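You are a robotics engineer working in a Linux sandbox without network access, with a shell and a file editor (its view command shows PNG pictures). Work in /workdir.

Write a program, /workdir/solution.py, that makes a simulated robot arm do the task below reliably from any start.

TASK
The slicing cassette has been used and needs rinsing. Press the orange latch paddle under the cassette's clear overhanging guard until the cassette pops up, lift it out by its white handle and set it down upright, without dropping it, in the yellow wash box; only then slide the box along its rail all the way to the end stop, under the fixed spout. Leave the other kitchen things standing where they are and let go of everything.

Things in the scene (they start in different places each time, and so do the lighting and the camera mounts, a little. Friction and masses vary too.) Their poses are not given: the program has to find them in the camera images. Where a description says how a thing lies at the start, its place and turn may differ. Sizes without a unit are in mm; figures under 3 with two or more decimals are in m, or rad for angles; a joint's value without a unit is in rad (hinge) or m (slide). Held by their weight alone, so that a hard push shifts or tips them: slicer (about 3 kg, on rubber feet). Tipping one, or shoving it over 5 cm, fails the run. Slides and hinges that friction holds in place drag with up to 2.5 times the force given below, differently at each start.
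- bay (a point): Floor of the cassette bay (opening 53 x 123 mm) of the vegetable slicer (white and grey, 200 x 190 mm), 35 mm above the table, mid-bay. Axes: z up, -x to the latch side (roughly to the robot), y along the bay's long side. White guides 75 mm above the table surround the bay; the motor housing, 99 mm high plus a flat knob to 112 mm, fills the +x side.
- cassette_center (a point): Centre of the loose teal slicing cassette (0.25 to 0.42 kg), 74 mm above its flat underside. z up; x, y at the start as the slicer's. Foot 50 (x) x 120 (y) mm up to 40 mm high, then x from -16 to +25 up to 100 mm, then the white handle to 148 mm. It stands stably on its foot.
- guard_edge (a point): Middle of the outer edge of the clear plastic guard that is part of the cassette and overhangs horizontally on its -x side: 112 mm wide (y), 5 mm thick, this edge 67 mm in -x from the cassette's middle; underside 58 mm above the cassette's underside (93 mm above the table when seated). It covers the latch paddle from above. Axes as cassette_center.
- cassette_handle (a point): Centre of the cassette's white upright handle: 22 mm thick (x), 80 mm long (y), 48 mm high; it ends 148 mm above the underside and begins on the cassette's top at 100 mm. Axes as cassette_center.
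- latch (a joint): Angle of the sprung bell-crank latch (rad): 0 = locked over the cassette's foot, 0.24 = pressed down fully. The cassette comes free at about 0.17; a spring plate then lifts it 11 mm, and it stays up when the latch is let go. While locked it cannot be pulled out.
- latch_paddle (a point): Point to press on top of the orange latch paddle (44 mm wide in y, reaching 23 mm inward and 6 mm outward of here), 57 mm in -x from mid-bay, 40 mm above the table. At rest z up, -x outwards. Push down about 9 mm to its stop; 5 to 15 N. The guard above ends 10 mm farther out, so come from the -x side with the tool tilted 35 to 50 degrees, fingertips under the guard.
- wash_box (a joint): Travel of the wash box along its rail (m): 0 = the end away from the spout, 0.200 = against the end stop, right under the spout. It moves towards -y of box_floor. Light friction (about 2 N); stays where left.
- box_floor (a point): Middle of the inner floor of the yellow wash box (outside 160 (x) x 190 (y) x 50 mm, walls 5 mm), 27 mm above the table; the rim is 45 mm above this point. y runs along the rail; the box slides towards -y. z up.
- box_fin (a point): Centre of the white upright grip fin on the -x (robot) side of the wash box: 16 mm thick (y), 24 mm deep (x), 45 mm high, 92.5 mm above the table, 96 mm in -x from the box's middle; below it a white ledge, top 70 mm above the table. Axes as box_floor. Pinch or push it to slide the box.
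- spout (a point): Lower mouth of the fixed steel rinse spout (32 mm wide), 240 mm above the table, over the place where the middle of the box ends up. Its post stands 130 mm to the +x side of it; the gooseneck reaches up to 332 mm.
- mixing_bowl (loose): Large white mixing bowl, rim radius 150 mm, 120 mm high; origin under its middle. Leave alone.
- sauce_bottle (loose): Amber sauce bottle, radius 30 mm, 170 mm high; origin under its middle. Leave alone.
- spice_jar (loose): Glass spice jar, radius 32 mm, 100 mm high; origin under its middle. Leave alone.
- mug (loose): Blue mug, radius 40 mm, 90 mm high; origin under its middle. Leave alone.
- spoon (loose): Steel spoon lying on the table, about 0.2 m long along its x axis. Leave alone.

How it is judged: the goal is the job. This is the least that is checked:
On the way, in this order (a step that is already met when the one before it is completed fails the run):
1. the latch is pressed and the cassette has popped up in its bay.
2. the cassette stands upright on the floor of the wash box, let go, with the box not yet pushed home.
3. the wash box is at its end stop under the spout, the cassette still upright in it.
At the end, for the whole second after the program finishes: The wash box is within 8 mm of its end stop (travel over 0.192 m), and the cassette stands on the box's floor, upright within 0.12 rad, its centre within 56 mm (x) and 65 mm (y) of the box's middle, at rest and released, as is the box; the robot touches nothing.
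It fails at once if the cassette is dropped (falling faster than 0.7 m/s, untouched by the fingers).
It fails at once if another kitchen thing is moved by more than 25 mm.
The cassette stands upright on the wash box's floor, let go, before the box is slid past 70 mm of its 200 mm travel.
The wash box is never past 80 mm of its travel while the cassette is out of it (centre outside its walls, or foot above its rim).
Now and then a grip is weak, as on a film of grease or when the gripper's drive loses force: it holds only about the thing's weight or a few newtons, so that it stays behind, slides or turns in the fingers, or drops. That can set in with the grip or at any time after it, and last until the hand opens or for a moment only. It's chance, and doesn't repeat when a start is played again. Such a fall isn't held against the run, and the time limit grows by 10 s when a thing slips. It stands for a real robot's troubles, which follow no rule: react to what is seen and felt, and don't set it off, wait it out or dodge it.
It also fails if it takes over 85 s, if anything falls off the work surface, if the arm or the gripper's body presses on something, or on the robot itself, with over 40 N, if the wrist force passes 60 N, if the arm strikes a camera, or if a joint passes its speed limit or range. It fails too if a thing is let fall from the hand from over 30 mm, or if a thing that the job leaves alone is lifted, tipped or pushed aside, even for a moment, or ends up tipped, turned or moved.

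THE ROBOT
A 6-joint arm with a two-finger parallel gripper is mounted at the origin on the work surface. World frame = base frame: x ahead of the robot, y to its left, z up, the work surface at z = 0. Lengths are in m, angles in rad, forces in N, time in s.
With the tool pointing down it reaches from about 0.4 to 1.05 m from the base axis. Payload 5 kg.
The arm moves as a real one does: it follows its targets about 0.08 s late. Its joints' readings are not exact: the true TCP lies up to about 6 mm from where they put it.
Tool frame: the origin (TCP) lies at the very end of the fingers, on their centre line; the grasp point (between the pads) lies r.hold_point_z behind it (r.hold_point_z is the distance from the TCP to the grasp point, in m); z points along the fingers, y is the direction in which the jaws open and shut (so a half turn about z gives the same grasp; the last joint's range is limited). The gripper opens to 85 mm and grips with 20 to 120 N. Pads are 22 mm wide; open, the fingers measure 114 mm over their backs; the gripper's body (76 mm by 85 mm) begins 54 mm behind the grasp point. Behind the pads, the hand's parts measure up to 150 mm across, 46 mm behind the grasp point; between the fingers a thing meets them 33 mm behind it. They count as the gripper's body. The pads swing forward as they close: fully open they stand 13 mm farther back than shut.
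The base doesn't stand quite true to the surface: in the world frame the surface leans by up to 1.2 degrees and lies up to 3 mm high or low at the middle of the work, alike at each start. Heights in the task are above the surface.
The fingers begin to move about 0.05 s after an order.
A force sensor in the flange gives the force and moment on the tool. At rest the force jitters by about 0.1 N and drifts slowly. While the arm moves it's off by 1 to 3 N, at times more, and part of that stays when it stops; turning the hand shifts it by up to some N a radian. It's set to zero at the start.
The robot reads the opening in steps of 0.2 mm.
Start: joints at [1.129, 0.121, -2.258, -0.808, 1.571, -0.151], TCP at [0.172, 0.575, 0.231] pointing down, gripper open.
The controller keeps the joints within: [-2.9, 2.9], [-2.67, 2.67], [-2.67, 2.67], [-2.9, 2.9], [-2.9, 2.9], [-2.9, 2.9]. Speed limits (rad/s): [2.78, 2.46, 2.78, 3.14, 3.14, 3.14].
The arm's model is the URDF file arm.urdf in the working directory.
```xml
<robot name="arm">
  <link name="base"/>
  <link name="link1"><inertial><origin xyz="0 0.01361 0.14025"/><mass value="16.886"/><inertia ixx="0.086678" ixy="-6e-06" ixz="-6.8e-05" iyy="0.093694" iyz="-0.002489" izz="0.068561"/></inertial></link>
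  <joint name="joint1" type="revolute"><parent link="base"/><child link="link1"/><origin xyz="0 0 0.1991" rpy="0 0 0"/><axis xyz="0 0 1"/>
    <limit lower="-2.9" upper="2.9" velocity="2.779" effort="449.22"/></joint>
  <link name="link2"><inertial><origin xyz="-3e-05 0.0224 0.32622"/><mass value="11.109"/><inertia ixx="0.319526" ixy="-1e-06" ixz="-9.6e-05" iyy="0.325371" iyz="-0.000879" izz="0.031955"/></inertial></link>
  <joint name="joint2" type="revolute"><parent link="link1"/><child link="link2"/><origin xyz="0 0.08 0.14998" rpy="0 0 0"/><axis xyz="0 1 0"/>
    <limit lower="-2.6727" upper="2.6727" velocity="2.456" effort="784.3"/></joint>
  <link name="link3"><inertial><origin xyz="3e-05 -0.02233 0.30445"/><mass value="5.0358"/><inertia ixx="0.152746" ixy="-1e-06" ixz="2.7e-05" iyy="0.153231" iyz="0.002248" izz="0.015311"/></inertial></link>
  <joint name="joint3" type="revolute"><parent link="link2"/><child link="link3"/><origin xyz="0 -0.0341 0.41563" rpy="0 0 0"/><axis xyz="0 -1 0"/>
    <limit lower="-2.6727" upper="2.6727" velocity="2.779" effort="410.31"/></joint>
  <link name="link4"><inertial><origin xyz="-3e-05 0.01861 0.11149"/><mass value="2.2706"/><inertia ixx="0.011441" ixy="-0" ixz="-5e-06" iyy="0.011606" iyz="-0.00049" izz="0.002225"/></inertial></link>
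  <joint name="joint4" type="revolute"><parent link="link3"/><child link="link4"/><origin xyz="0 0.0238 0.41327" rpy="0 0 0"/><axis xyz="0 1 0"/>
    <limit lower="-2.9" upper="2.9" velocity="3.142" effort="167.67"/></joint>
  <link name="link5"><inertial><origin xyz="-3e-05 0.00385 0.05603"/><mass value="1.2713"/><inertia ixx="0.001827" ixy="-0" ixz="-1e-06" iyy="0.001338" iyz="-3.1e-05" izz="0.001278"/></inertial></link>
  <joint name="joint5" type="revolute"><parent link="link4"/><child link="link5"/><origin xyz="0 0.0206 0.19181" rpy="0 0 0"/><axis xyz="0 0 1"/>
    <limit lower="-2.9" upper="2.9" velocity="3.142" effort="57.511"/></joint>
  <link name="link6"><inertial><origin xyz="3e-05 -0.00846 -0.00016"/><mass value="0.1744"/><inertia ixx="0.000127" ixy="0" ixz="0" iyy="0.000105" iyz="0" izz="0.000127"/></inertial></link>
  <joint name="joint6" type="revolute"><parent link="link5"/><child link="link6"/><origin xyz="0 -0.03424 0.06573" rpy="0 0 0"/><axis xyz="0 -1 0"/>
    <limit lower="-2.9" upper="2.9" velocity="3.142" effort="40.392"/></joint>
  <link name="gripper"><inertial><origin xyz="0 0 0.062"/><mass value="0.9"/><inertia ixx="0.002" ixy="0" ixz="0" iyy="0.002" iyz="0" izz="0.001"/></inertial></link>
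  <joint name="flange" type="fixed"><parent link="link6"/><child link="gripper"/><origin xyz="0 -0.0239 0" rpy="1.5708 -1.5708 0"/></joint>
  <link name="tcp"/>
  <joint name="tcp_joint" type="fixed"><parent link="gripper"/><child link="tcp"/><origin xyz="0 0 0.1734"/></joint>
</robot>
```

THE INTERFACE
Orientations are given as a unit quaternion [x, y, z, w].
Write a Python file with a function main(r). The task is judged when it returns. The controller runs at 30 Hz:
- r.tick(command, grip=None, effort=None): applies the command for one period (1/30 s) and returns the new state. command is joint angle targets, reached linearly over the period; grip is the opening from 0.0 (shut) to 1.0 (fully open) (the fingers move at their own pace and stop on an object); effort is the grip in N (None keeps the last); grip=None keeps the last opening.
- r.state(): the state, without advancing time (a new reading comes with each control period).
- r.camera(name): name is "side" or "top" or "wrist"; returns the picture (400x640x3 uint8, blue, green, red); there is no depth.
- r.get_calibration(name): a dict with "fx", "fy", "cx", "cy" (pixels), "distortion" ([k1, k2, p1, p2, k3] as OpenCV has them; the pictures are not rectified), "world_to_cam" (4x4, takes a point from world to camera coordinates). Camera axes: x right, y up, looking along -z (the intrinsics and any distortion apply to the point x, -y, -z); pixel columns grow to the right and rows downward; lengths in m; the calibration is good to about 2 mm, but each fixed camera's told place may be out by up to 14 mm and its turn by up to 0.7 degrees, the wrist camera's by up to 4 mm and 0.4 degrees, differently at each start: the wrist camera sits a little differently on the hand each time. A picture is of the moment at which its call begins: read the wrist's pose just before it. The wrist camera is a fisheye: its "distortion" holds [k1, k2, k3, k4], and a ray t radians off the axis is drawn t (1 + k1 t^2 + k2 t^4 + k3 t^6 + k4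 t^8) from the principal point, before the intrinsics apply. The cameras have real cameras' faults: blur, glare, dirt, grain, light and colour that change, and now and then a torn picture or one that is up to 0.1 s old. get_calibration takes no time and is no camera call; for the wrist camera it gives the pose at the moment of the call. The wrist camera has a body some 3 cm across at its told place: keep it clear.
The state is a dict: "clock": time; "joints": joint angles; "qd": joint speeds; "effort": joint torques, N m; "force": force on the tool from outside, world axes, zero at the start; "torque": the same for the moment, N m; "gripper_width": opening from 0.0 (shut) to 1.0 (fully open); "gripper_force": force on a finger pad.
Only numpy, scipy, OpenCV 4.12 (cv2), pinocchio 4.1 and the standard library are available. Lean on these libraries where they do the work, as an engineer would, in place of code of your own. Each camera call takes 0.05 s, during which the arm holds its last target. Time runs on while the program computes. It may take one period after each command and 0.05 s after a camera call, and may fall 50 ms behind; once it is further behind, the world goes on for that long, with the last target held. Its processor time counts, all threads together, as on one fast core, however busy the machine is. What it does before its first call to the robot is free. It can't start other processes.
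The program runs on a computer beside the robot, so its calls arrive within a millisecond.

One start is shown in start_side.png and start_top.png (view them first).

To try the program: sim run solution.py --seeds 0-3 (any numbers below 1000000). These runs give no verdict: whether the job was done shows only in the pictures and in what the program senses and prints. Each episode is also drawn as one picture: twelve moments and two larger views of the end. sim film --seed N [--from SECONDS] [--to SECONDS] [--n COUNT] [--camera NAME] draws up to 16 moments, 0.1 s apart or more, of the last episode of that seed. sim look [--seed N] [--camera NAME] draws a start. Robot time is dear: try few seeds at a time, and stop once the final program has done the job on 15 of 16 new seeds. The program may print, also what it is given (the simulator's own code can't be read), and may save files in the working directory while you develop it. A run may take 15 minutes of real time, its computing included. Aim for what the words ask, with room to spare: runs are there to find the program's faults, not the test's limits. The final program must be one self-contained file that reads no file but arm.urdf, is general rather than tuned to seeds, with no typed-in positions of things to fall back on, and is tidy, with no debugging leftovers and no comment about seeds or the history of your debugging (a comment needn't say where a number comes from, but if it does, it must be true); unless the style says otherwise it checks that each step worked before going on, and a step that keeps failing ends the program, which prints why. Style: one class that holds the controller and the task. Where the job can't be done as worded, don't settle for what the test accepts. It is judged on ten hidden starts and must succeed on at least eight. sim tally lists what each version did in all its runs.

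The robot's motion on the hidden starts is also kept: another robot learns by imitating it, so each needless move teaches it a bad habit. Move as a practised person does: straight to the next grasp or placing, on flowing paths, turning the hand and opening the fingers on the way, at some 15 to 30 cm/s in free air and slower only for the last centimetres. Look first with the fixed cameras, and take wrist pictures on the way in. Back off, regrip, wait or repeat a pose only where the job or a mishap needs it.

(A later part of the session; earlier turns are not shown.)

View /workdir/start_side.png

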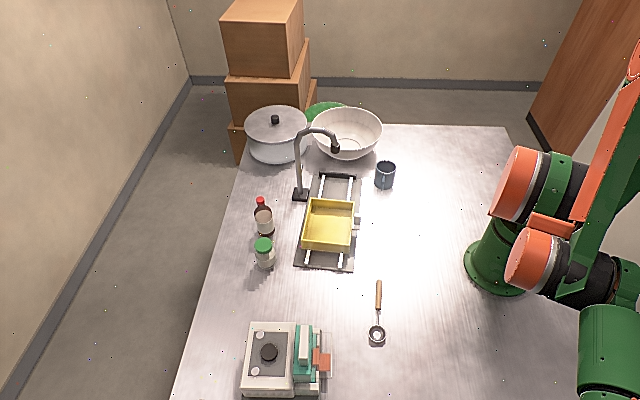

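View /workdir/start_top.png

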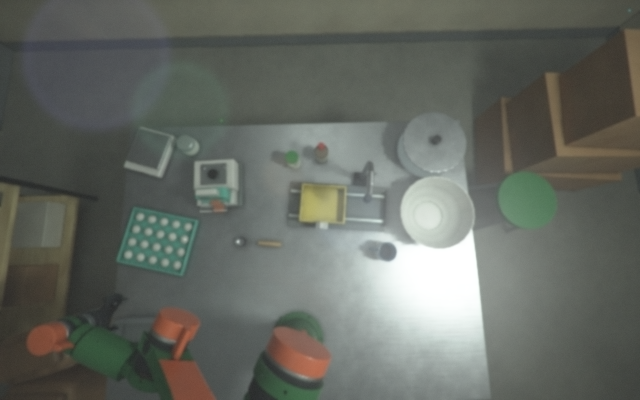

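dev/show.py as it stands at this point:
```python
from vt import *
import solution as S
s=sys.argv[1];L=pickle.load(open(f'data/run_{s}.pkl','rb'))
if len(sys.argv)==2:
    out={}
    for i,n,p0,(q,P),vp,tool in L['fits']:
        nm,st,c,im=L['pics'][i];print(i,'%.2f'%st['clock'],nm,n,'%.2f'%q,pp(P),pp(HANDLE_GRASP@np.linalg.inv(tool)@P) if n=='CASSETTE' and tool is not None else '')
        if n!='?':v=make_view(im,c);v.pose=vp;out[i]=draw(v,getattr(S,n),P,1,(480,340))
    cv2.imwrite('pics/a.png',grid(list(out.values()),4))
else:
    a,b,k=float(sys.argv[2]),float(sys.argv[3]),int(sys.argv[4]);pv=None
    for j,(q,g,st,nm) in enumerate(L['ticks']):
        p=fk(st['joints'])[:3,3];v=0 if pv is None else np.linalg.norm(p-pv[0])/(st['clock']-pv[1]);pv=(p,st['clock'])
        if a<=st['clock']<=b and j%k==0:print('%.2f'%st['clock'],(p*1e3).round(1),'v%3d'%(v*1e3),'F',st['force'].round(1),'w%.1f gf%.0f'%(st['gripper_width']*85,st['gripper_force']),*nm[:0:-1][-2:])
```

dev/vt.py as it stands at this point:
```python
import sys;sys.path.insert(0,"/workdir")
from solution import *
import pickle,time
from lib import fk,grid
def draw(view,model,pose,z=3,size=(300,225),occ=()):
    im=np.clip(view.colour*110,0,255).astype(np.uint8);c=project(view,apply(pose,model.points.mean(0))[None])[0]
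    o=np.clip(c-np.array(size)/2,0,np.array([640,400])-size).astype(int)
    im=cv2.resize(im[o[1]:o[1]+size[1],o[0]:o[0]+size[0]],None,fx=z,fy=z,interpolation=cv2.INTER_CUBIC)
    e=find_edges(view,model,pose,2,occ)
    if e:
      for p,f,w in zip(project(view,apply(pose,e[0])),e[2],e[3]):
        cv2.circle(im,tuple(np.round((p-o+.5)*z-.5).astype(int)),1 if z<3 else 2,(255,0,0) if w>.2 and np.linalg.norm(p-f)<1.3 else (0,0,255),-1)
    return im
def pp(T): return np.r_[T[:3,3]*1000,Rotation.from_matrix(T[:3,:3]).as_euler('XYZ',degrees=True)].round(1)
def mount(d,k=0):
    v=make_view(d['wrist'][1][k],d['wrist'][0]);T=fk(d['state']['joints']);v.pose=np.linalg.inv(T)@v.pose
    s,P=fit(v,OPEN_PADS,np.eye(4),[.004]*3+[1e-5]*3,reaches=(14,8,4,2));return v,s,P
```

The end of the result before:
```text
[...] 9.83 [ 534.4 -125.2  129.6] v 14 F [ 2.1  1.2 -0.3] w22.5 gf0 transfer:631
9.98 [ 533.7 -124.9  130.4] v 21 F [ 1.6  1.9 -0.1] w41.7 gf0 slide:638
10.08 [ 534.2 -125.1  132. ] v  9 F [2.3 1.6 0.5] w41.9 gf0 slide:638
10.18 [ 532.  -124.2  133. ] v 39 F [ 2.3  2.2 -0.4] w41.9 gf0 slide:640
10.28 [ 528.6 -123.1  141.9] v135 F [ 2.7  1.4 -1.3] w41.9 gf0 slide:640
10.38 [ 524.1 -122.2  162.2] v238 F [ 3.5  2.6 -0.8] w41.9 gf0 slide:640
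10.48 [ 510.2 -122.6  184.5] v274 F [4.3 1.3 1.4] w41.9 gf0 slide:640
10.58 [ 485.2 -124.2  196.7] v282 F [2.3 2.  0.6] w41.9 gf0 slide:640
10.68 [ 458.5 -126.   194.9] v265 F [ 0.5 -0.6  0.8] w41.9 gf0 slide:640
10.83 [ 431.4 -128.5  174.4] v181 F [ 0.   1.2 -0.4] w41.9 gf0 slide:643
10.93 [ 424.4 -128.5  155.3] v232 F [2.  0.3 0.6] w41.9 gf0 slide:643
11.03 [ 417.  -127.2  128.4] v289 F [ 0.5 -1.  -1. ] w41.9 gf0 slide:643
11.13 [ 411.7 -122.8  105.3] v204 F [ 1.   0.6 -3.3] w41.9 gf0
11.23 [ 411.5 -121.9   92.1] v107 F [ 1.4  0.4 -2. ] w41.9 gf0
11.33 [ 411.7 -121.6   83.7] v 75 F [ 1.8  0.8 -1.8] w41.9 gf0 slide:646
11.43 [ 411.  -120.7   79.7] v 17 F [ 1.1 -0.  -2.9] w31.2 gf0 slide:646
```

```bash
cd /workdir; python3 dev/show.py 1 11.2 30 1; python3 dev/show.py 1 3.85 4.3 1;python3 dev/show.py 1 9.4 9.9 1; python3 - <<'E'
import sys;sys.path.insert(0,'dev')
from vt import *
L=pickle.load(open('data/run_1.pkl','rb'));o=[]
for i,n,p0,(q,P),vp,tool in L['fits'][-3:]:
    nm,st,c,im=L['pics'][i];v=make_view(im,c);v.pose=vp;o.append(draw(v,BOX,P,2,(320,320)))
cv2.imwrite('pics/b.png',grid(o,3));print(pp(fin_grasp(P,choose_slide(P))),choose_slide(P))
for q,g,st,nm in L['ticks']:
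    if 5.6<st['clock']<6.7 or 4.75<st['clock']<5.3:print('%.2f'%st['clock'],(fk(q)[:3,3]*1e3).round(1),(fk(st['joints'])[:3,3]*1e3).round(1),st['qd'].round(2))
E
```

View /workdir/pics/b.png

```text
11.20 [ 411.1 -121.9   95.7] v128 F [ 1.   0.1 -2.2] w41.9 gf0
11.23 [ 411.5 -121.9   92.1] v107 F [ 1.4  0.4 -2. ] w41.9 gf0
11.27 [ 411.8 -121.9   89. ] v 93 F [ 2.1  0.1 -2.2] w41.9 gf0
11.30 [ 411.9 -121.9   86.2] v 85 F [ 1.7  0.5 -2.1] w41.9 gf0
11.33 [ 411.7 -121.6   83.7] v 75 F [ 1.8  0.8 -1.8] w41.9 gf0 slide:646
11.37 [ 411.4 -121.2   81.6] v 63 F [ 2.3  0.4 -1.9] w40.7 gf0 slide:646
11.40 [ 411.1 -120.9   80.3] v 43 F [ 1.7 -0.  -2.8] w36.2 gf0 slide:646
11.43 [ 411.  -120.7   79.7] v 17 F [ 1.1 -0.  -2.9] w31.2 gf0 slide:646
11.47 [ 411.7 -120.7   80.3] v 25 F [ 54.6  -0.5 -39.8] w26.5 gf25 slide:646
3.85 [574.  221.6  24.4] v 26 F [-12.   -6.7   0.5] w-0.0 gf5 unlatch:583
3.88 [574.  221.6  23.6] v 25 F [-12.3  -7.4   1. ] w-0.0 gf5 unlatch:583
3.92 [573.9 221.6  22.8] v 23 F [-12.9  -7.7   3.5] w-0.0 gf6 unlatch:583
3.95 [574.  221.6  22.2] v 17 F [-13.7  -9.5   9.7] w-0.0 gf9 unlatch:583
3.98 [574.  221.6  21.9] v 10 F [-15.  -10.3  14. ] w-0.0 gf11 unlatch:583
4.02 [574.1 221.6  21.7] v  5 F [-16.1 -11.   16. ] w-0.0 gf12 unlatch:583
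4.05 [574.1 221.6  21.6] v  2 F [-16.8 -11.2  16.8] w-0.0 gf13 unlatch:585
4.08 [574.1 221.6  21.7] v  1 F [-16.7 -11.   15.6] w-0.0 gf12 unlatch:585
4.12 [574.1 221.6  21.8] v  3 F [-17.  -10.9  13.9] w-0.0 gf12 unlatch:585
4.15 [574.2 221.6  22. ] v  4 F [-17.8 -11.   11.5] w-0.0 gf11 unlatch:585
4.18 [574.2 221.6  22.3] v  9 F [-17.3 -10.2   7. ] w-0.0 gf9 unlatch:585
4.22 [574.1 221.6  22.7] v 13 F [-14.2  -8.7   1.4] w-0.0 gf6 unlatch:585
4.25 [573.7 221.6  23.4] v 23 F [-9.4 -6.8 -0.7] w-0.0 gf4 unlatch:585
4.28 [573.2 221.6  24.7] v 41 F [-4.9 -4.2 -1.5] w-0.0 gf2 unlatch:585
9.40 [ 532.8 -123.2  139.8] v 90 F [ 1.2  2.1 -4.1] w21.2 gf70 transfer:628
9.43 [ 532.5 -123.3  137.2] v 78 F [ 1.7  1.7 -3.2] w21.2 gf70 transfer:628
9.47 [ 532.2 -123.4  135.2] v 62 F [ 1.7  1.9 -3.9] w21.2 gf70 transfer:628
9.50 [ 532.  -123.5  133.7] v 44 F [ 1.6  1.7 -3.7] w21.2 gf70 transfer:628
9.53 [ 532.1 -123.6  132.8] v 26 F [ 1.   2.1 -3.5] w21.2 gf70 transfer:628
9.57 [ 532.3 -123.8  132.4] v 13 F [ 1.6  1.9 -3. ] w21.2 gf70 transfer:628
9.60 [ 532.6 -124.   132.4] v 12 F [ 1.5  2.3 -2.6] w21.2 gf70 transfer:628
9.63 [ 533.  -124.3  132.4] v 13 F [ 1.4  1.9 -2.6] w21.2 gf70 transfer:628
9.67 [ 533.3 -124.5  132.4] v 11 F [ 2.   1.8 -2.4] w21.2 gf70 transfer:628
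9.70 [ 533.5 -124.6  132. ] v 13 F [ 1.9  2.  -2. ] w21.2 gf70 transfer:628
9.73 [ 533.6 -124.7  131.3] v 21 F [ 1.7  1.9 -1.9] w21.2 gf70 transfer:628
9.77 [ 533.6 -124.8  130.4] v 27 F [ 1.3 -1.  12.9] w21.2 gf72 transfer:628
9.80 [ 534.2 -125.1  130. ] v 23 F [ 4.3  6.4 57.7] w21.2 gf79 transfer:631
9.83 [ 534.4 -125.2  129.6] v 14 F [ 2.1  1.2 -0.3] w22.5 gf0 transfer:631
9.87 [ 533.9 -125.   129. ] v 23 F [2.5 1.1 1.1] w27.0 gf0 transfer:631
9.90 [ 533.4 -124.8  128.7] v 21 F [ 1.3  1.8 -0.2] w31.9 gf0 transfer:631
[ 413.2 -120.6   83.2 -150.3   -0.8  -91.6] 30
4.78 [548.4 201.5 101.7] [543.8 201.4  84.8] [ 0.1  -1.65 -0.23  1.86 -0.4  -0.67]
4.82 [548.3 201.2 106.9] [544.7 200.7  93. ] [ 0.12 -1.59 -0.13  1.89 -0.42 -0.67]
4.85 [548.3 200.9 112. ] [545.8 200.2 100.7] [ 0.14 -1.52 -0.04  1.91 -0.44 -0.67]
4.88 [548.5 200.8 117.3] [546.7 199.9 107.8] [ 0.16 -1.44  0.02  1.93 -0.46 -0.67]
4.97 [548.8 200.8 122.7] [550.  200.5 126.2] [ 0.11 -0.91  0.1   0.87 -0.19 -0.25]
5.00 [549.2 201.  128.3] [552.4 201.1 133.6] [ 0.11 -0.72  0.12  0.95 -0.27 -0.37]
5.03 [549.7 201.3 133.9] [552.5 200.9 135.8] [ 0.14 -0.69  0.16  1.47 -0.45 -0.65]
5.07 [550.2 201.9 139.7] [550.2 200.2 134.2] [ 0.18 -0.75  0.22  1.87 -0.54 -0.8 ]
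5.10 [550.8 202.7 145.4] [547.2 199.9 132.6] [ 0.2  -0.82  0.27  1.95 -0.52 -0.86]
5.13 [551.5 203.8 151. ] [545.4 200.2 133.8] [ 0.22 -0.88  0.32  1.8  -0.47 -0.93]
5.17 [552.4 205.  156.4] [545.4 201.1 138.6] [ 0.23 -0.89  0.36  1.58 -0.44 -1.04]
5.20 [553.6 206.5 161.6] [547.1 202.4 145.9] [ 0.23 -0.85  0.39  1.38 -0.41 -1.14]
5.23 [555.  208.1 166.6] [549.6 203.9 154.5] [ 0.23 -0.78  0.4   1.23 -0.4  -1.21]
5.27 [556.7 209.7 171.5] [552.3 205.6 163. ] [ 0.23 -0.68  0.41  1.13 -0.39 -1.24]
5.63 [592.6 232.  213.6] [582.3 226.2 210.9] [ 0.27  0.08  0.51  0.4  -0.52 -1.11]
5.67 [597.4 234.4 215.6] [586.7 228.5 214.1] [ 0.27  0.12  0.51  0.33 -0.53 -1.1 ]
5.70 [602.5 236.8 216.9] [591.4 230.9 217.1] [ 0.27  0.17  0.51  0.26 -0.54 -1.08]
5.73 [607.9 239.3 217.4] [596.4 233.3 219.7] [ 0.27  0.22  0.5   0.17 -0.54 -1.07]
5.77 [613.3 241.8 216.6] [601.7 235.9 221.8] [ 0.26  0.28  0.49  0.08 -0.54 -1.05]
5.85 [618.7 244.1 214.4] [613.6 242.4 222.8] [ 0.15  0.31  0.28 -0.04 -0.2  -0.37]
5.88 [623.6 246.3 210.5] [616.3 244.2 221.1] [ 0.12  0.31  0.21 -0.12 -0.27 -0.49]
5.92 [627.7 248.1 205.4] [619.2 245.1 218.8] [ 0.14  0.37  0.19 -0.25 -0.4  -0.75]
5.95 [630.7 249.4 199.5] [622.9 245.9 216.1] [ 0.15  0.44  0.2  -0.38 -0.41 -0.77]
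5.98 [632.8 250.3 193.4] [626.8 247.3 212.6] [ 0.14  0.52  0.19 -0.47 -0.32 -0.58]
6.02 [633.9 250.8 187.5] [630.4 249.1 207.8] [ 0.12  0.56  0.15 -0.51 -0.22 -0.38]
6.05 [634.5 251.1 182. ] [633.2 250.7 201.6] [ 0.09  0.57  0.1  -0.49 -0.14 -0.24]
6.08 [634.7 251.2 177.1] [634.6 251.8 194. ] [ 0.05  0.55  0.03 -0.43 -0.08 -0.14]
6.12 [634.9 251.3 172.5] [634.9 252.2 185.9] [ 0.02  0.49 -0.01 -0.37 -0.05 -0.07]
6.15 [635.  251.3 168. ] [634.6 252.1 178.1] [ 0.    0.42 -0.03 -0.33 -0.02 -0.02]
6.18 [635.1 251.4 163.5] [634.1 251.9 171.3] [ 0.    0.36 -0.04 -0.31 -0.01 -0.  ]
6.22 [635.2 251.5 159.3] [633.6 251.7 165.7] [-0.    0.31 -0.05 -0.31 -0.01  0.  ]
6.25 [635.3 251.5 155.6] [633.4 251.6 161.1] [ 0.    0.27 -0.04 -0.3  -0.01  0.  ]
6.28 [635.3 251.6 152.5] [633.5 251.5 157.3] [ 0.    0.23 -0.03 -0.28 -0.   -0.  ]
6.32 [635.4 251.6 150.2] [633.7 251.5 154.3] [-0.    0.2  -0.02 -0.25 -0.01 -0.  ]
6.35 [635.4 251.6 148.8] [634.  251.6 151.7] [ 0.    0.17 -0.   -0.2  -0.    0.  ]
6.38 [635.4 251.6 148. ] [634.2 251.6 149.6] [ 0.    0.13 -0.   -0.14 -0.   -0.  ]
6.42 [635.4 251.6 147.7] [634.3 251.6 147.9] [ 0.    0.09  0.   -0.08  0.    0.  ]
6.45 [635.4 251.6 147.6] [634.3 251.6 146.8] [-0.    0.05 -0.   -0.04 -0.    0.  ]
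6.48 [635.4 251.6 147.6] [634.2 251.6 146.2] [ 0.    0.01 -0.   -0.01 -0.    0.  ]
6.52 [635.4 251.6 147.6] [634.3 251.6 146.4] [ 0.   -0.01  0.   -0.   -0.   -0.  ]
6.55 [635.4 251.6 147.6] [634.5 251.6 146.9] [-0.   -0.03  0.   -0.01  0.   -0.  ]
6.58 [635.4 251.6 147.6] [634.8 251.7 147.6] [ 0.   -0.03 -0.01 -0.   -0.    0.  ]
6.62 [635.4 251.6 147.6] [635.  251.8 148.3] [-0.   -0.03  0.   -0.   -0.   -0.01]
6.65 [635.4 251.6 147.6] [635.2 251.8 149. ] [-0.   -0.02 -0.   -0.01  0.   -0.  ]
```

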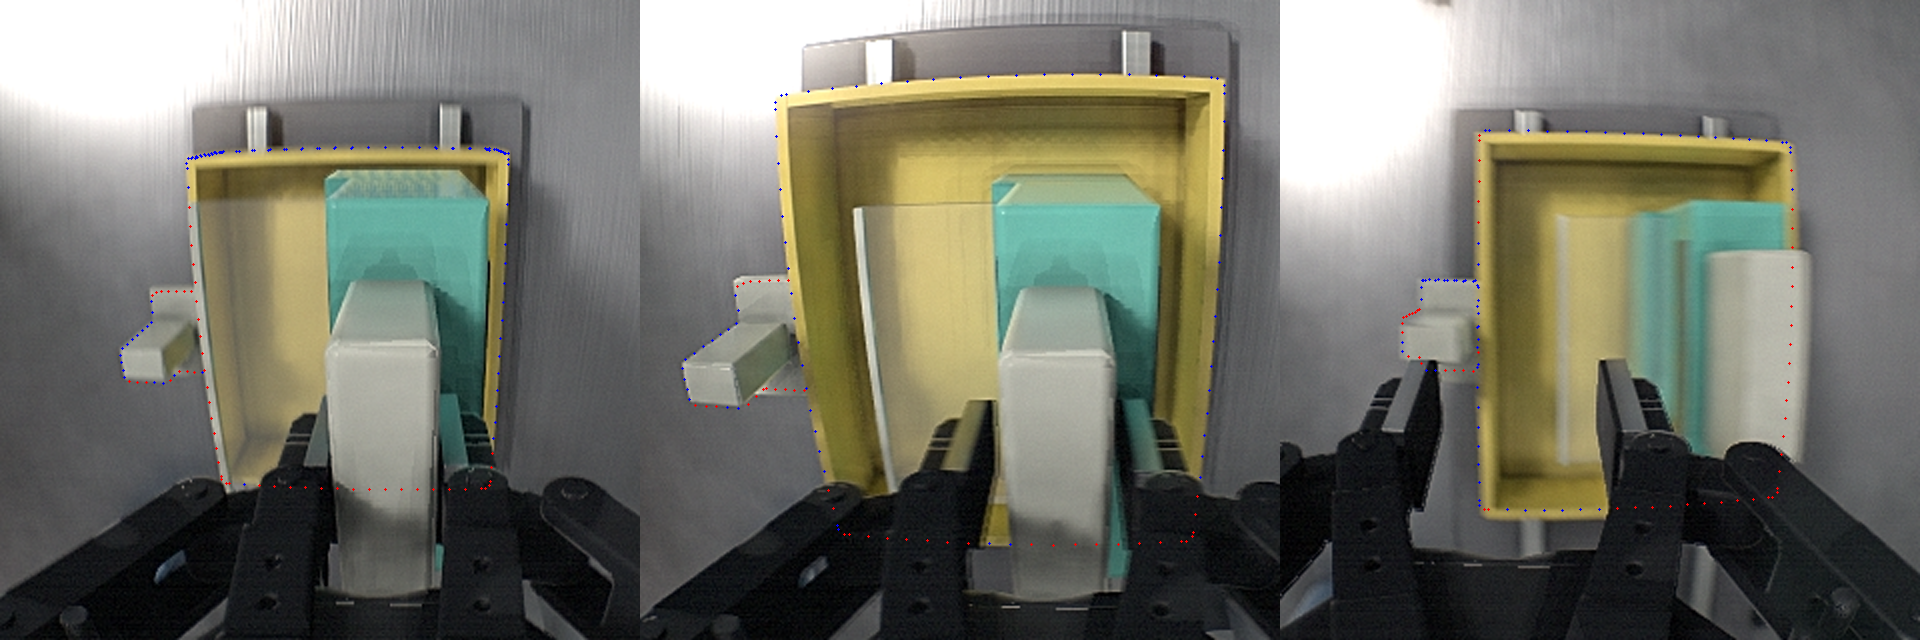

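```bash
cd /workdir; cat > dev/t5.py <<'E'
from vt import *
out=[]
for s in range(12):
    d=pickle.load(open(f'data/start_{s}.pkl','rb'));v=make_view(d['side'][1][0],d['side'][0])
    sc,P=match(v,BOX,frame((*colour_spots(v,(YELLOW,),.04,1)[0][:2],0)),.06);q,P=fit(v,BOX,P,ON_TABLE,reaches=(8,6,4,3,2))
    X,Y=np.meshgrid(np.arange(.11,0,-.0008),np.arange(-.36,.16,.0008));px=project(v,apply(P,np.c_[X.ravel(),Y.ravel(),0*X.ravel()+.02])).reshape(*X.shape,2)
    out.append(np.clip(sample(v.colour,px)*90,0,255).astype(np.uint8))
cv2.imwrite('pics/a.png',np.hstack(out))
L=pickle.load(open('data/run_1.pkl','rb'));V=[]
for i,n,p0,(q,P),vp,tool in L['fits'][-3:-1]:
    nm,st,c,im=L['pics'][i];v=make_view(im,c);v.pose=vp;V.append((v,P))
S=pickle.load(open('data/survey.pkl','rb'))
for i in(7,8):
    v=make_view(*S[i]['wrist'][::-1]);V.append((v,fit(v,BOX,V[0][1],NEARBY,[(hand_outline(.085*S[i]['state']['gripper_width']),fk(S[i]['state']['joints']))])[1]))
out=[]
for v,P in V:
  for z in(.01,.022):
    X,Y=np.meshgrid(np.arange(-.11,.11,.00025),np.arange(.15,.09,-.00025));px=project(v,apply(P,np.c_[X.ravel(),Y.ravel(),0*X.ravel()+z])).reshape(*X.shape,2)
    im=np.clip(sample(v.colour,px)*110,0,255).astype(np.uint8);im[::40,::4]=(0,0,255);im[::4,::40]=(0,0,255);out.append(im)
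cv2.imwrite('pics/b.png',grid(out,2))
# servo identification
T=np.array([t[2]['clock'] for t in L['ticks']]);U=np.array([t[0] for t in L['ticks']]);Q=np.array([t[2]['joints'] for t in L['ticks']])
tt=[];uu=[]
for k in range(len(T)): tt+=[T[k]-1/30+1e-6,T[k]];uu+=[U[max(k-1,0)],U[k]]
t=np.arange(0,T[-1],1/240);uu=np.array(uu)
from scipy import signal,optimize
for j in range(6):
    u=np.interp(t,tt,uu[:,j])-U[0,j]
    def f(p):
        b,a=signal.bilinear([p[2],1],np.polymul([1/p[0]**2,2*p[1]/p[0],1],[p[3],1]),240);return np.interp(T-p[4],t,signal.lfilter(b,a,u))+U[0,j]-Q[:,j]
    o=optimize.least_squares(f,[18,.5,.01,.02,.02],bounds=([1,0,0,1e-3,0],[200,5,2,2,.2]));p=o.x;print(j,p.round(3),'lag %.3f'%(2*p[1]/p[0]+p[3]+p[4]-p[2]),o.fun.std())
E
python3 dev/t5.py
```

View /workdir/pics/a.png

View /workdir/pics/b.png

```text
0 [18.553  0.621  0.163  0.152  0.016] lag 0.072 0.0007924852786223817
1 [13.516  0.485  0.096  0.077  0.021] lag 0.074 0.0018082529023979714
2 [17.383  0.434  1.29   1.298  0.027] lag 0.085 0.0011868469081613802
3 [31.807  0.44   0.014  0.046  0.014] lag 0.072 0.0010437948070897405
4 [17.309  1.75   0.18   0.018  0.034] lag 0.074 0.0007942930682978524
5 [23.983  1.607  0.115  0.019  0.035] lag 0.074 0.0007218284508536036
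```

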